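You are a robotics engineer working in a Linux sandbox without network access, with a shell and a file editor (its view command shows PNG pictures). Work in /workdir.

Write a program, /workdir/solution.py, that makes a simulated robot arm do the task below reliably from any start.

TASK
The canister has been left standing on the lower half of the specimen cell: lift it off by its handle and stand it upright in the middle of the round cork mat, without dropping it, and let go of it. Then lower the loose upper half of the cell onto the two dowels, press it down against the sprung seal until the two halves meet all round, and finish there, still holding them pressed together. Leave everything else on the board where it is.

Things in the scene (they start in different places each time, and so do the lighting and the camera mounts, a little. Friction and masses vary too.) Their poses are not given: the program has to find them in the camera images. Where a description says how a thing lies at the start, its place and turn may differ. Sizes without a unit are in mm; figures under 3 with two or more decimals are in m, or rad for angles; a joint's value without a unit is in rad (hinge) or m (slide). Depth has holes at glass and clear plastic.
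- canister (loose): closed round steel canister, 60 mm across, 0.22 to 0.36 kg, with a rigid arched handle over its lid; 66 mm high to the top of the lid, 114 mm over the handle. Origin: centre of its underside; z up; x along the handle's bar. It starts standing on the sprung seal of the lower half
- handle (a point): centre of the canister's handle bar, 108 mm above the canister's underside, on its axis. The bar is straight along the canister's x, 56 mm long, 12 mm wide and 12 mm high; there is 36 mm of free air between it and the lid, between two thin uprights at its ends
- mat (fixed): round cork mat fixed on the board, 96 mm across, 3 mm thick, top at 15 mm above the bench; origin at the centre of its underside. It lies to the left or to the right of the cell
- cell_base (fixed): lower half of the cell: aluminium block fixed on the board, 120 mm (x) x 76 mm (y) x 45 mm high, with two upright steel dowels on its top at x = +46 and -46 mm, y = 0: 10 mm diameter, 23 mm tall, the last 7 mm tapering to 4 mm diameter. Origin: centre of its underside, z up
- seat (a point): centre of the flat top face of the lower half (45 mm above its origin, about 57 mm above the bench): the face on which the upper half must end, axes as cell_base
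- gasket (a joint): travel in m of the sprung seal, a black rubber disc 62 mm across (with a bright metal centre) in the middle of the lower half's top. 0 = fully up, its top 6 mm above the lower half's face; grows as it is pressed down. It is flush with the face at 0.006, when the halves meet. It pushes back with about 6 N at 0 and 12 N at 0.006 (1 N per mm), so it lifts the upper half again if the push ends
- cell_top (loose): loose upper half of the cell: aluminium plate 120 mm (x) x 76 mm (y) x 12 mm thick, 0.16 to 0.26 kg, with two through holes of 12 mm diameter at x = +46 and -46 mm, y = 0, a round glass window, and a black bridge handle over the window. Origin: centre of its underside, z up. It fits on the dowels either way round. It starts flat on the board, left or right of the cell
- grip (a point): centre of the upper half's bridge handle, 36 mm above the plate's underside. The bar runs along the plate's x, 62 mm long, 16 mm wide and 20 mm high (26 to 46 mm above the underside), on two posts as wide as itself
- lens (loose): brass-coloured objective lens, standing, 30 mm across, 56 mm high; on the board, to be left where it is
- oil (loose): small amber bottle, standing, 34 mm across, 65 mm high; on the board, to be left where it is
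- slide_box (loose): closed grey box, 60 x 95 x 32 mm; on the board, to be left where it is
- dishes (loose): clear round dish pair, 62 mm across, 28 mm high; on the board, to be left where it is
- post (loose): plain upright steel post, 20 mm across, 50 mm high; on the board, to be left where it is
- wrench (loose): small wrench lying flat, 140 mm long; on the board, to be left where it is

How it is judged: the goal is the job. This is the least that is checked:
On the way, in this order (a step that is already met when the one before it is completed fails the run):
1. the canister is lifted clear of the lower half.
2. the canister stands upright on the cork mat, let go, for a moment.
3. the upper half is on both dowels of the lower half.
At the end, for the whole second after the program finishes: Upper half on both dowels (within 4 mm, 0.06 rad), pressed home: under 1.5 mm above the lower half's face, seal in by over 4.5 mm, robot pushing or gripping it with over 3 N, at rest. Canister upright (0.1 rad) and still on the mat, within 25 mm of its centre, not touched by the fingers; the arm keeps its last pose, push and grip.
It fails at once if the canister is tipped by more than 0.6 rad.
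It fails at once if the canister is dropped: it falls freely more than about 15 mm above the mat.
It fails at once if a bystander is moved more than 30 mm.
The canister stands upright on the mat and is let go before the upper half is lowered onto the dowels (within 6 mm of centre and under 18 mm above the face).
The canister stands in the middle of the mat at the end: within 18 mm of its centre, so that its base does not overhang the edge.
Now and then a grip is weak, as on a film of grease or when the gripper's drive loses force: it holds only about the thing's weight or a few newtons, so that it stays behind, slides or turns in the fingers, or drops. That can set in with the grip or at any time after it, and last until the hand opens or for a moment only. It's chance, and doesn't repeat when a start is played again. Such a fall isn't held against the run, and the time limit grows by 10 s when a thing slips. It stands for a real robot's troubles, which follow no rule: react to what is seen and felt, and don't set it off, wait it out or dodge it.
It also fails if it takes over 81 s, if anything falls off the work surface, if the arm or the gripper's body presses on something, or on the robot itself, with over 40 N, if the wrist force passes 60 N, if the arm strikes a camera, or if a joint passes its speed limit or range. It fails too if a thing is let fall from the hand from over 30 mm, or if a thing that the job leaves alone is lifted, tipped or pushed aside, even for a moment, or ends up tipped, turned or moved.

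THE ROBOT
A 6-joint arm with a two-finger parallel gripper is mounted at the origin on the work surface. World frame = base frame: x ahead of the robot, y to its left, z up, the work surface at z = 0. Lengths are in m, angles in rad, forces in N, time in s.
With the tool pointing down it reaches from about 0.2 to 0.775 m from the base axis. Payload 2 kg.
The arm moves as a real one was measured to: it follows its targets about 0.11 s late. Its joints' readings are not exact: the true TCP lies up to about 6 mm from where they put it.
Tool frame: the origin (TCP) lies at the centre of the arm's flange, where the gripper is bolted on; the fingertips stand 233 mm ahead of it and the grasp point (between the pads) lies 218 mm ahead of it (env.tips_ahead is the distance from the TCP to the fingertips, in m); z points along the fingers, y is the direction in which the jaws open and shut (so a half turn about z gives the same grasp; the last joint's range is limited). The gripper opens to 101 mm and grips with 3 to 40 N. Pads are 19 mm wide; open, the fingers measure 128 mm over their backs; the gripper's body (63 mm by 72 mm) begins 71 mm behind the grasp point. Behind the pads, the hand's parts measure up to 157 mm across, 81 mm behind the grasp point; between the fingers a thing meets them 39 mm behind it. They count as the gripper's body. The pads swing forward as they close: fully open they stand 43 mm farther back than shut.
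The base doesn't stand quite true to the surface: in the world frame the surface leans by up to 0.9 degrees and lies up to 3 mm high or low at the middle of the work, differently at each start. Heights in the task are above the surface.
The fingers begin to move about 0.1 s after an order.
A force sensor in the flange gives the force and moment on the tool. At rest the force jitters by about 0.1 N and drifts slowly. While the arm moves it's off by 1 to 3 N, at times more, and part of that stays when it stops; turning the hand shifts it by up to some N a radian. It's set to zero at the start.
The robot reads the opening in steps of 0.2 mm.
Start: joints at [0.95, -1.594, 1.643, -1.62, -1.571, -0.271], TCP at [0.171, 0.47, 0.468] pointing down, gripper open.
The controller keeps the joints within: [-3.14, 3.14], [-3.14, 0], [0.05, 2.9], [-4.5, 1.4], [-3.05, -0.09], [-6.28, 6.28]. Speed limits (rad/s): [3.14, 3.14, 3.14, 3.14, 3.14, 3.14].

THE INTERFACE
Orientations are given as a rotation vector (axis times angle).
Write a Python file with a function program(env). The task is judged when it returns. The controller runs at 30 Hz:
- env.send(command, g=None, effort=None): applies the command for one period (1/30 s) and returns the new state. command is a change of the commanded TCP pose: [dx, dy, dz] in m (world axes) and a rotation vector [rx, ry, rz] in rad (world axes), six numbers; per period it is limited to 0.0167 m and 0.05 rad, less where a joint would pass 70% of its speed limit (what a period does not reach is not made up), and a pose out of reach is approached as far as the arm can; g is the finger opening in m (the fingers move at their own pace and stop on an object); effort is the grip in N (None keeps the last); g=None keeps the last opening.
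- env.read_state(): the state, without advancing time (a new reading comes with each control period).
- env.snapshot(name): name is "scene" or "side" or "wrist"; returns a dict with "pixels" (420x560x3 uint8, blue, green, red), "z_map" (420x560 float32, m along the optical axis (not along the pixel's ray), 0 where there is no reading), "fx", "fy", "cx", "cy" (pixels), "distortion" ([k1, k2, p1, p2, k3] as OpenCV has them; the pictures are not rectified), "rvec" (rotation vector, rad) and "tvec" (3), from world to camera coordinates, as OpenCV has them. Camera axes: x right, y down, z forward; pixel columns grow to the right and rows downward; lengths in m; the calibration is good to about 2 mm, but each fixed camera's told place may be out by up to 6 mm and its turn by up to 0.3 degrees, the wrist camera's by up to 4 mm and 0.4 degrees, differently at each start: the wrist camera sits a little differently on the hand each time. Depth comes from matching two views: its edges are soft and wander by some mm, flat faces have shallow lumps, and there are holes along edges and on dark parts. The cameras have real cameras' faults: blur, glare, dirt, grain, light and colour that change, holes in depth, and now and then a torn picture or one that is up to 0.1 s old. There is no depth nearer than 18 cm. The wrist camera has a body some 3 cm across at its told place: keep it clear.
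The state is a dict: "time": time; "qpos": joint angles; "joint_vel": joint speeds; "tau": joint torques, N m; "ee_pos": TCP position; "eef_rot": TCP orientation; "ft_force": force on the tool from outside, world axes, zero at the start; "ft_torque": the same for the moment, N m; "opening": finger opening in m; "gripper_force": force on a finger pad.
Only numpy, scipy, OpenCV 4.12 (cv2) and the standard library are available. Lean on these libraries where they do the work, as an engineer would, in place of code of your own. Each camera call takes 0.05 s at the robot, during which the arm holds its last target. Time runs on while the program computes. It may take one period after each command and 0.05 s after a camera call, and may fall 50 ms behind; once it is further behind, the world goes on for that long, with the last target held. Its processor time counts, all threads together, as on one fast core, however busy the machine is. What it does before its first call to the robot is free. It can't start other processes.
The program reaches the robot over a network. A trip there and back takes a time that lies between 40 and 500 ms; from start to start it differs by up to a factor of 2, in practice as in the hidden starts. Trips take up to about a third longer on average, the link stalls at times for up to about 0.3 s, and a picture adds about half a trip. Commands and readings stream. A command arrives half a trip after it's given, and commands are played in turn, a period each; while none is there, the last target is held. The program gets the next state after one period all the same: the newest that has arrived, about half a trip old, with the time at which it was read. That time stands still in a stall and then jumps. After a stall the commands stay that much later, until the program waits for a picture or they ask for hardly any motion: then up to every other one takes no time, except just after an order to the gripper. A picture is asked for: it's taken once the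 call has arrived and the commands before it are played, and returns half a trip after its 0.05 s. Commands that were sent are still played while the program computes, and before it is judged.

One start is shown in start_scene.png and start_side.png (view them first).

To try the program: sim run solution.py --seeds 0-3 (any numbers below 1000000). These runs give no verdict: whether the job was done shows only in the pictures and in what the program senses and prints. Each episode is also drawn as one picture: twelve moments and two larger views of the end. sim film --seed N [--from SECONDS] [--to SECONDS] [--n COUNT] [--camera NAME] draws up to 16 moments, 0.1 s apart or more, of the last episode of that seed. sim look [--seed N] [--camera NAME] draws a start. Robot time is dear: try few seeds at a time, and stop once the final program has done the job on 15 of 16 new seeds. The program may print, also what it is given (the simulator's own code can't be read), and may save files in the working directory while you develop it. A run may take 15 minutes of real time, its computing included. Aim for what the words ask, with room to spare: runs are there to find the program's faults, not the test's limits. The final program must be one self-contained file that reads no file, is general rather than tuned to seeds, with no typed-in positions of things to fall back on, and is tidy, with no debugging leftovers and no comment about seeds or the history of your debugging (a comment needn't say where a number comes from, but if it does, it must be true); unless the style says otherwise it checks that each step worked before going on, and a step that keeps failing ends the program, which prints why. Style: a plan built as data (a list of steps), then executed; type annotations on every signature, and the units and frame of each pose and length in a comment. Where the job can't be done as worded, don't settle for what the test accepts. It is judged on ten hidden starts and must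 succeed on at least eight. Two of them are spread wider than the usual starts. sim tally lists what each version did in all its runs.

View /workdir/start_scene.png

View /workdir/start_side.png

```bash
cd /workdir; ls -la; sim --help; sim run --help; sim look --help; sim film --help; nproc; python3 -V
```

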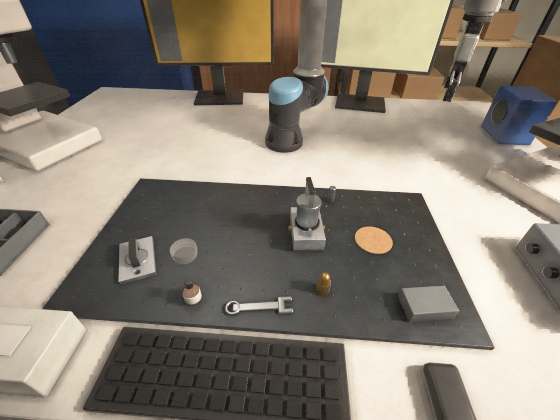

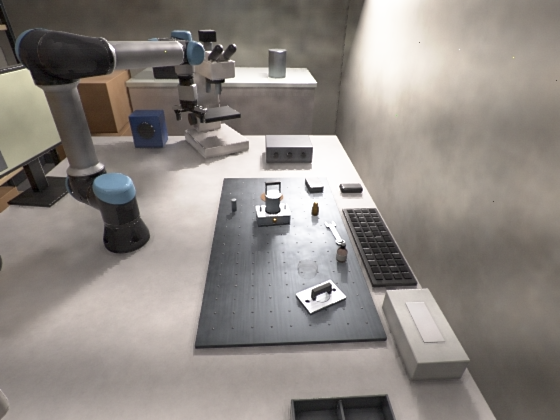

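```text
total 608
drwxr-xr-x  3 agent agent   4096 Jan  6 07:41 .
drwxr-xr-x 23 root  root    4096 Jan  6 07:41 ..
drwxr-xr-x  2 agent agent   4096 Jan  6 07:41 pics
-rw-r--r--  1 agent agent 335493 Jan  1  1970 start_scene.png
-rw-r--r--  1 agent agent 271782 Jan  1  1970 start_side.png
usage: sim [-h] {run,look,film,tally} ...

positional arguments:
  {run,look,film,tally}

options:
  -h, --help            show this help message and exit
usage: sim run [-h] [--seeds SEEDS] [--film] program

positional arguments:
  program

options:
  -h, --help     show this help message and exit
  --seeds SEEDS
  --film
usage: sim look [-h] [--seed SEED] [--camera CAMERA]

options:
  -h, --help       show this help message and exit
  --seed SEED
  --camera CAMERA
usage: sim film [-h] [--seed SEED] [--from START] [--to STOP] [--n N]
                [--camera CAMERA]

options:
  -h, --help       show this help message and exit
  --seed SEED
  --from START
  --to STOP
  --n N
  --camera CAMERA
4
Python 3.13.15
```

```bash
cd /workdir; for s in 1 2 3 4 5 6; do sim look --seed $s --camera scene; done; sim look --seed 1 --camera wrist; sim look --seed 1; ls pics; python3 -c "import matplotlib; print(matplotlib.__version__)"; python3 -c "import cv2,scipy;print(cv2.__version__,scipy.__version__)"
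```

```text
picture: /workdir/pics/look_1.png
picture: /workdir/pics/look_2.png
picture: /workdir/pics/look_3.png
picture: /workdir/pics/look_4.png
picture: /workdir/pics/look_5.png
picture: /workdir/pics/look_6.png
picture: /workdir/pics/look_7.png
picture: /workdir/pics/look_8.png
look_1.png
look_2.png
look_3.png
look_4.png
look_5.png
look_6.png
look_7.png
look_8.png
4.12.0 1.16.1
Traceback (most recent call last):
  File "<string>", line 1, in <module>
    import matplotlib; print(matplotlib.__version__)
    ^^^^^^^^^^^^^^^^^
ModuleNotFoundError: No module named 'matplotlib'
```

```bash
cd /workdir; python3 -c "
import cv2,numpy as np
im=[cv2.imread(f'pics/look_{i}.png') for i in range(1,9)]
print([i.shape for i in im])
cv2.imwrite('m.png',np.vstack([np.hstack(im[0:3]),np.hstack(im[3:6])]))"
```

View /workdir/m.png

View /workdir/pics/look_7.png

```text
[(420, 560, 3), (420, 560, 3), (420, 560, 3), (420, 560, 3), (420, 560, 3), (420, 560, 3), (420, 560, 3), (420, 560, 3)]
```

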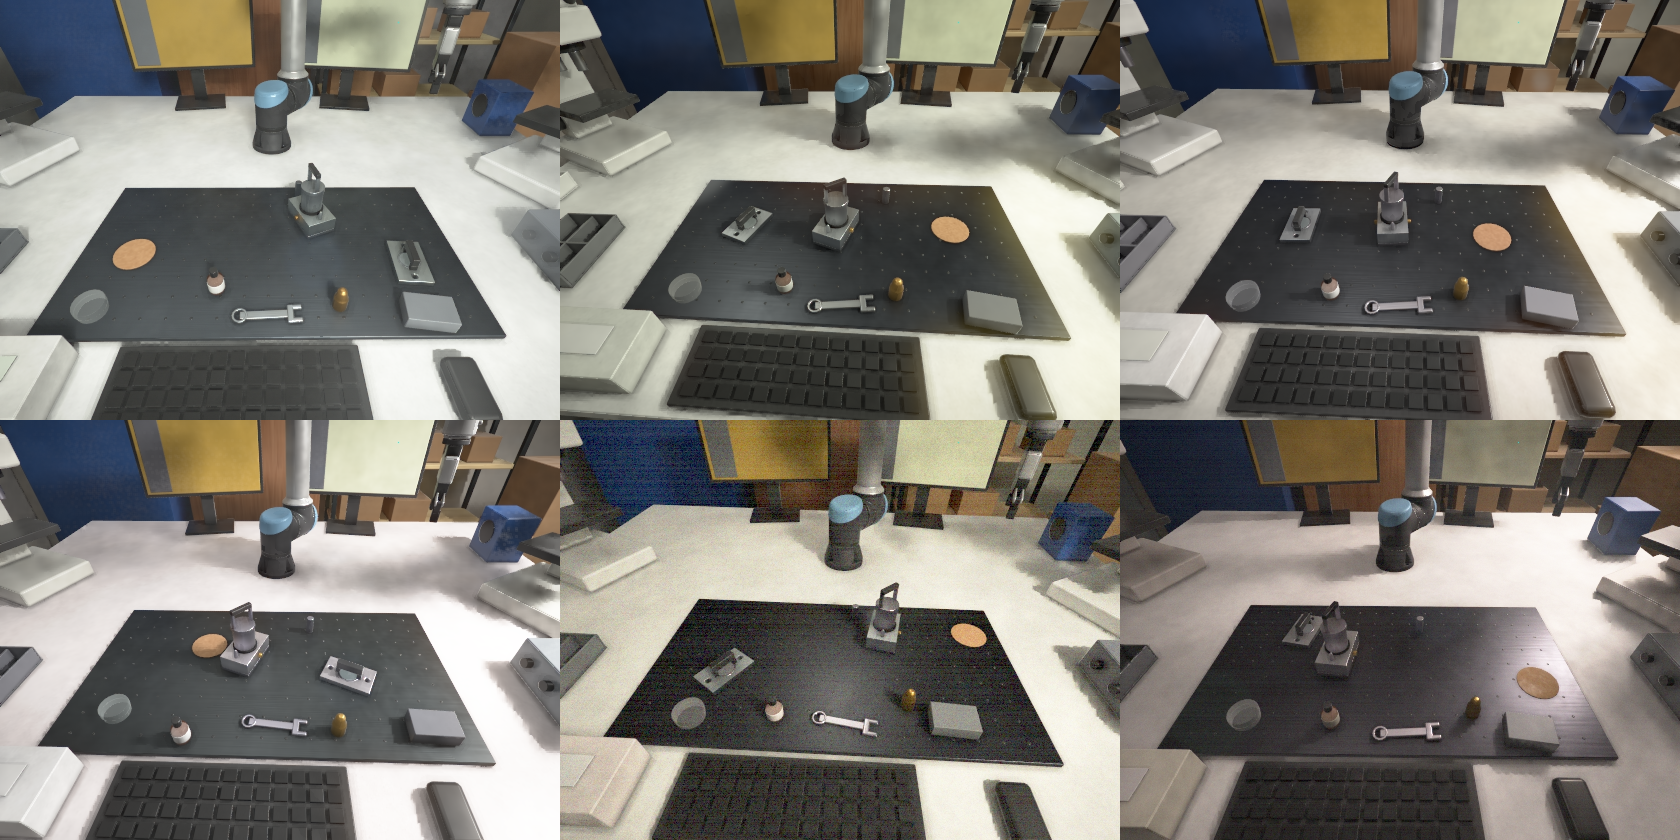

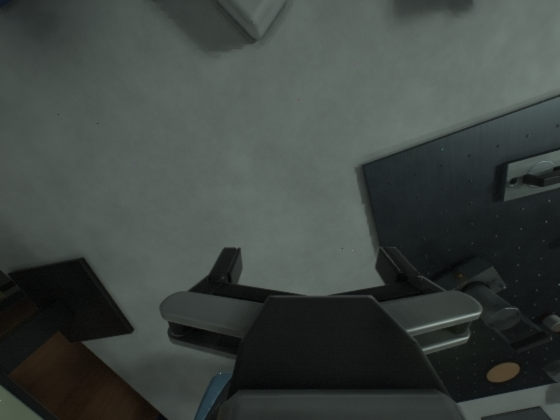

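```bash
cd /workdir; mkdir -p data; cat > probe.py <<'E'
import numpy as np, pickle, time, os
from scipy.spatial.transform import Rotation as R
def program(env):
    out={}
    s=env.read_state(); print(s, env.tips_ahead)
    out['s0']=s
    for n in ['scene','side','wrist']:
        out[n]=env.snapshot(n); print(n, env.read_state()['time'])
    w=out['wrist']; Rc=R.from_rotvec(w['rvec']).as_matrix(); c=-Rc.T@w['tvec']
    Rt=R.from_rotvec(s['eef_rot']).as_matrix()
    print('tool',Rt.round(3)); print('cam in tool',Rt.T@(c-s['ee_pos']), (Rt.T@Rc.T).round(3))
    for n in ['scene','side','wrist']:
        w=out[n];print({k:v for k,v in w.items() if k not in('pixels','z_map')}, -R.from_rotvec(w['rvec']).as_matrix().T@w['tvec'])
    print([a for a in dir(env) if a[0]!='_'])
    pickle.dump(out,open('/workdir/data/p0_%d.pkl'%len(os.listdir('/workdir/data')),'wb'))
E
sim run probe.py --seeds 1
```

```text
seed 1: ran (1.74 s)
  peaks (forces smoothed over 0.04 s; joint_speed as a share of its limit): {'wrist_N': 0.02, 'joint_speed': 0.0}
  printed:
    {'time': 0.0, 'qpos': array([ 0.949704, -1.593888,  1.6434  , -1.620312, -1.5708  , -0.271296]), 'joint_vel': array([-4.46561889e-06,  2.61164283e-04, -8.30592280e-04, -4.09961066e-04,
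            1.26992731e-03,  7.47329565e-04]), 'tau': array([-3.23449699e-01, -2.12422999e+01, -2.25142044e+01, -2.42697530e+00,
           -9.13106378e-04,  1.76919603e-02]), 'ee_pos': array([0.17134242, 0.46972248, 0.46848929]), 'eef_rot': array([2.57409817e+00, 1.80100219e+00, 7.36092671e-06]), 'ft_force': array([0., 0., 0.]), 'ft_torque': array([0.00718672, 0.00479087, 0.00270803]), 'gripper_force': 0.0, 'opening': 0.10088} 0.2335
    scene 0.1083
    side 0.25
    wrist 0.4083
    tool [[ 0.343  0.939  0.   ]
     [ 0.939 -0.343  0.   ]
     [ 0.     0.    -1.   ]]
    cam in tool [ 0.08731178 -0.01750556  0.0611725 ] [[-0.001 -0.921 -0.389]
     [ 1.    -0.    -0.001]
     [ 0.001 -0.389  0.921]]
    {'fx': 294.62222222222226, 'fy': 294.62222222222226, 'cx': 279.5, 'cy': 209.5, 'distortion': array([ 0.003 , -0.0001,  0.    ,  0.    ,  0.    ]), 'rvec': array([ 1.6968845 ,  1.68528205, -0.79074785]), 'tvec': array([-0.0315867 , -0.25362237,  1.15578077])} [1.05501829 0.0171595  0.53646358]
    {'fx': 341.29375, 'fy': 340.95250000000004, 'cx': 281.18875, 'cy': 210.34875, 'distortion': array([-5.334e-02,  6.130e-02,  9.000e-05,  2.300e-04, -2.032e-02]), 'rvec': array([ 2.10878489, -0.12386471,  0.01903111]), 'tvec': array([-0.54335711,  0.15879561,  1.16194556])} [ 0.47910767 -0.96425213  0.7150134 ]
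    {'fx': 204.64448105436574, 'fy': 204.26392092257, 'cx': 288.86177924217463, 'cy': 214.47495881383855, 'distortion': array([0., 0., 0., 0., 0.]), 'rvec': array([-2.70419327,  0.47864514,  0.09793577]), 'tvec': array([0.01820026, 0.38235937, 0.60383462])} [0.18481958 0.5577462  0.40731693]
    ['PlanningError', 'read_state', 'send', 'snapshot', 'tips_ahead']
1 run
```

```bash
cd /workdir; cat > viz.py <<'E'
import numpy as np, cv2, pickle
from scipy.spatial.transform import Rotation as R
def cloud(w):
    K=np.array([[w['fx'],0,w['cx']],[0,w['fy'],w['cy']],[0,0,1]])
    u,v=np.meshgrid(np.arange(560.),np.arange(420.))
    n=cv2.undistortPoints(np.stack([u,v],-1).reshape(-1,1,2),K,np.array(w['distortion'])).reshape(420,560,2)
    p=np.dstack([n,np.ones((420,560))])*w['z_map'][...,None]
    Rc=R.from_rotvec(w['rvec']).as_matrix()
    return (p-w['tvec'])@Rc
def hcol(w,lo=0,hi=0.18):
    P=cloud(w); im=cv2.applyColorMap(np.clip((P[...,2]-lo)/(hi-lo)*255,0,255).astype('u1'),cv2.COLORMAP_TURBO); im[w['z_map']==0]=0
    return im
E
python3 -c "
from viz import *
d=pickle.load(open('data/p0_0.pkl','rb'))
r=[]
for n,sl in (('scene',np.s_[140:350,:]),('side',np.s_[150:360,:])):
    r+=[d[n]['pixels'][sl],hcol(d[n])[sl]]
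cv2.imwrite('m.png',cv2.resize(np.vstack([np.hstack(r[:2]),np.hstack(r[2:])]),None,fx=1.7,fy=1.7))
P=cloud(d['scene'])
for u,v in [(126,189),(414,188),(504,335),(30,334),(134,254),(410,262),(313,200)]: print(P[v,u])
"
```

View /workdir/m.png

```text
[ 0.31674127 -0.4388432   0.01287378]
[0.30949502 0.44570431 0.01131512]
[0.78042666 0.44422974 0.00696683]
[1.05501829 0.0171595  0.53646358]
[ 0.58060957 -0.3172567   0.01269481]
[0.62966381 0.31190987 0.03833442]
[0.48671021 0.10746716 0.10061526]
```

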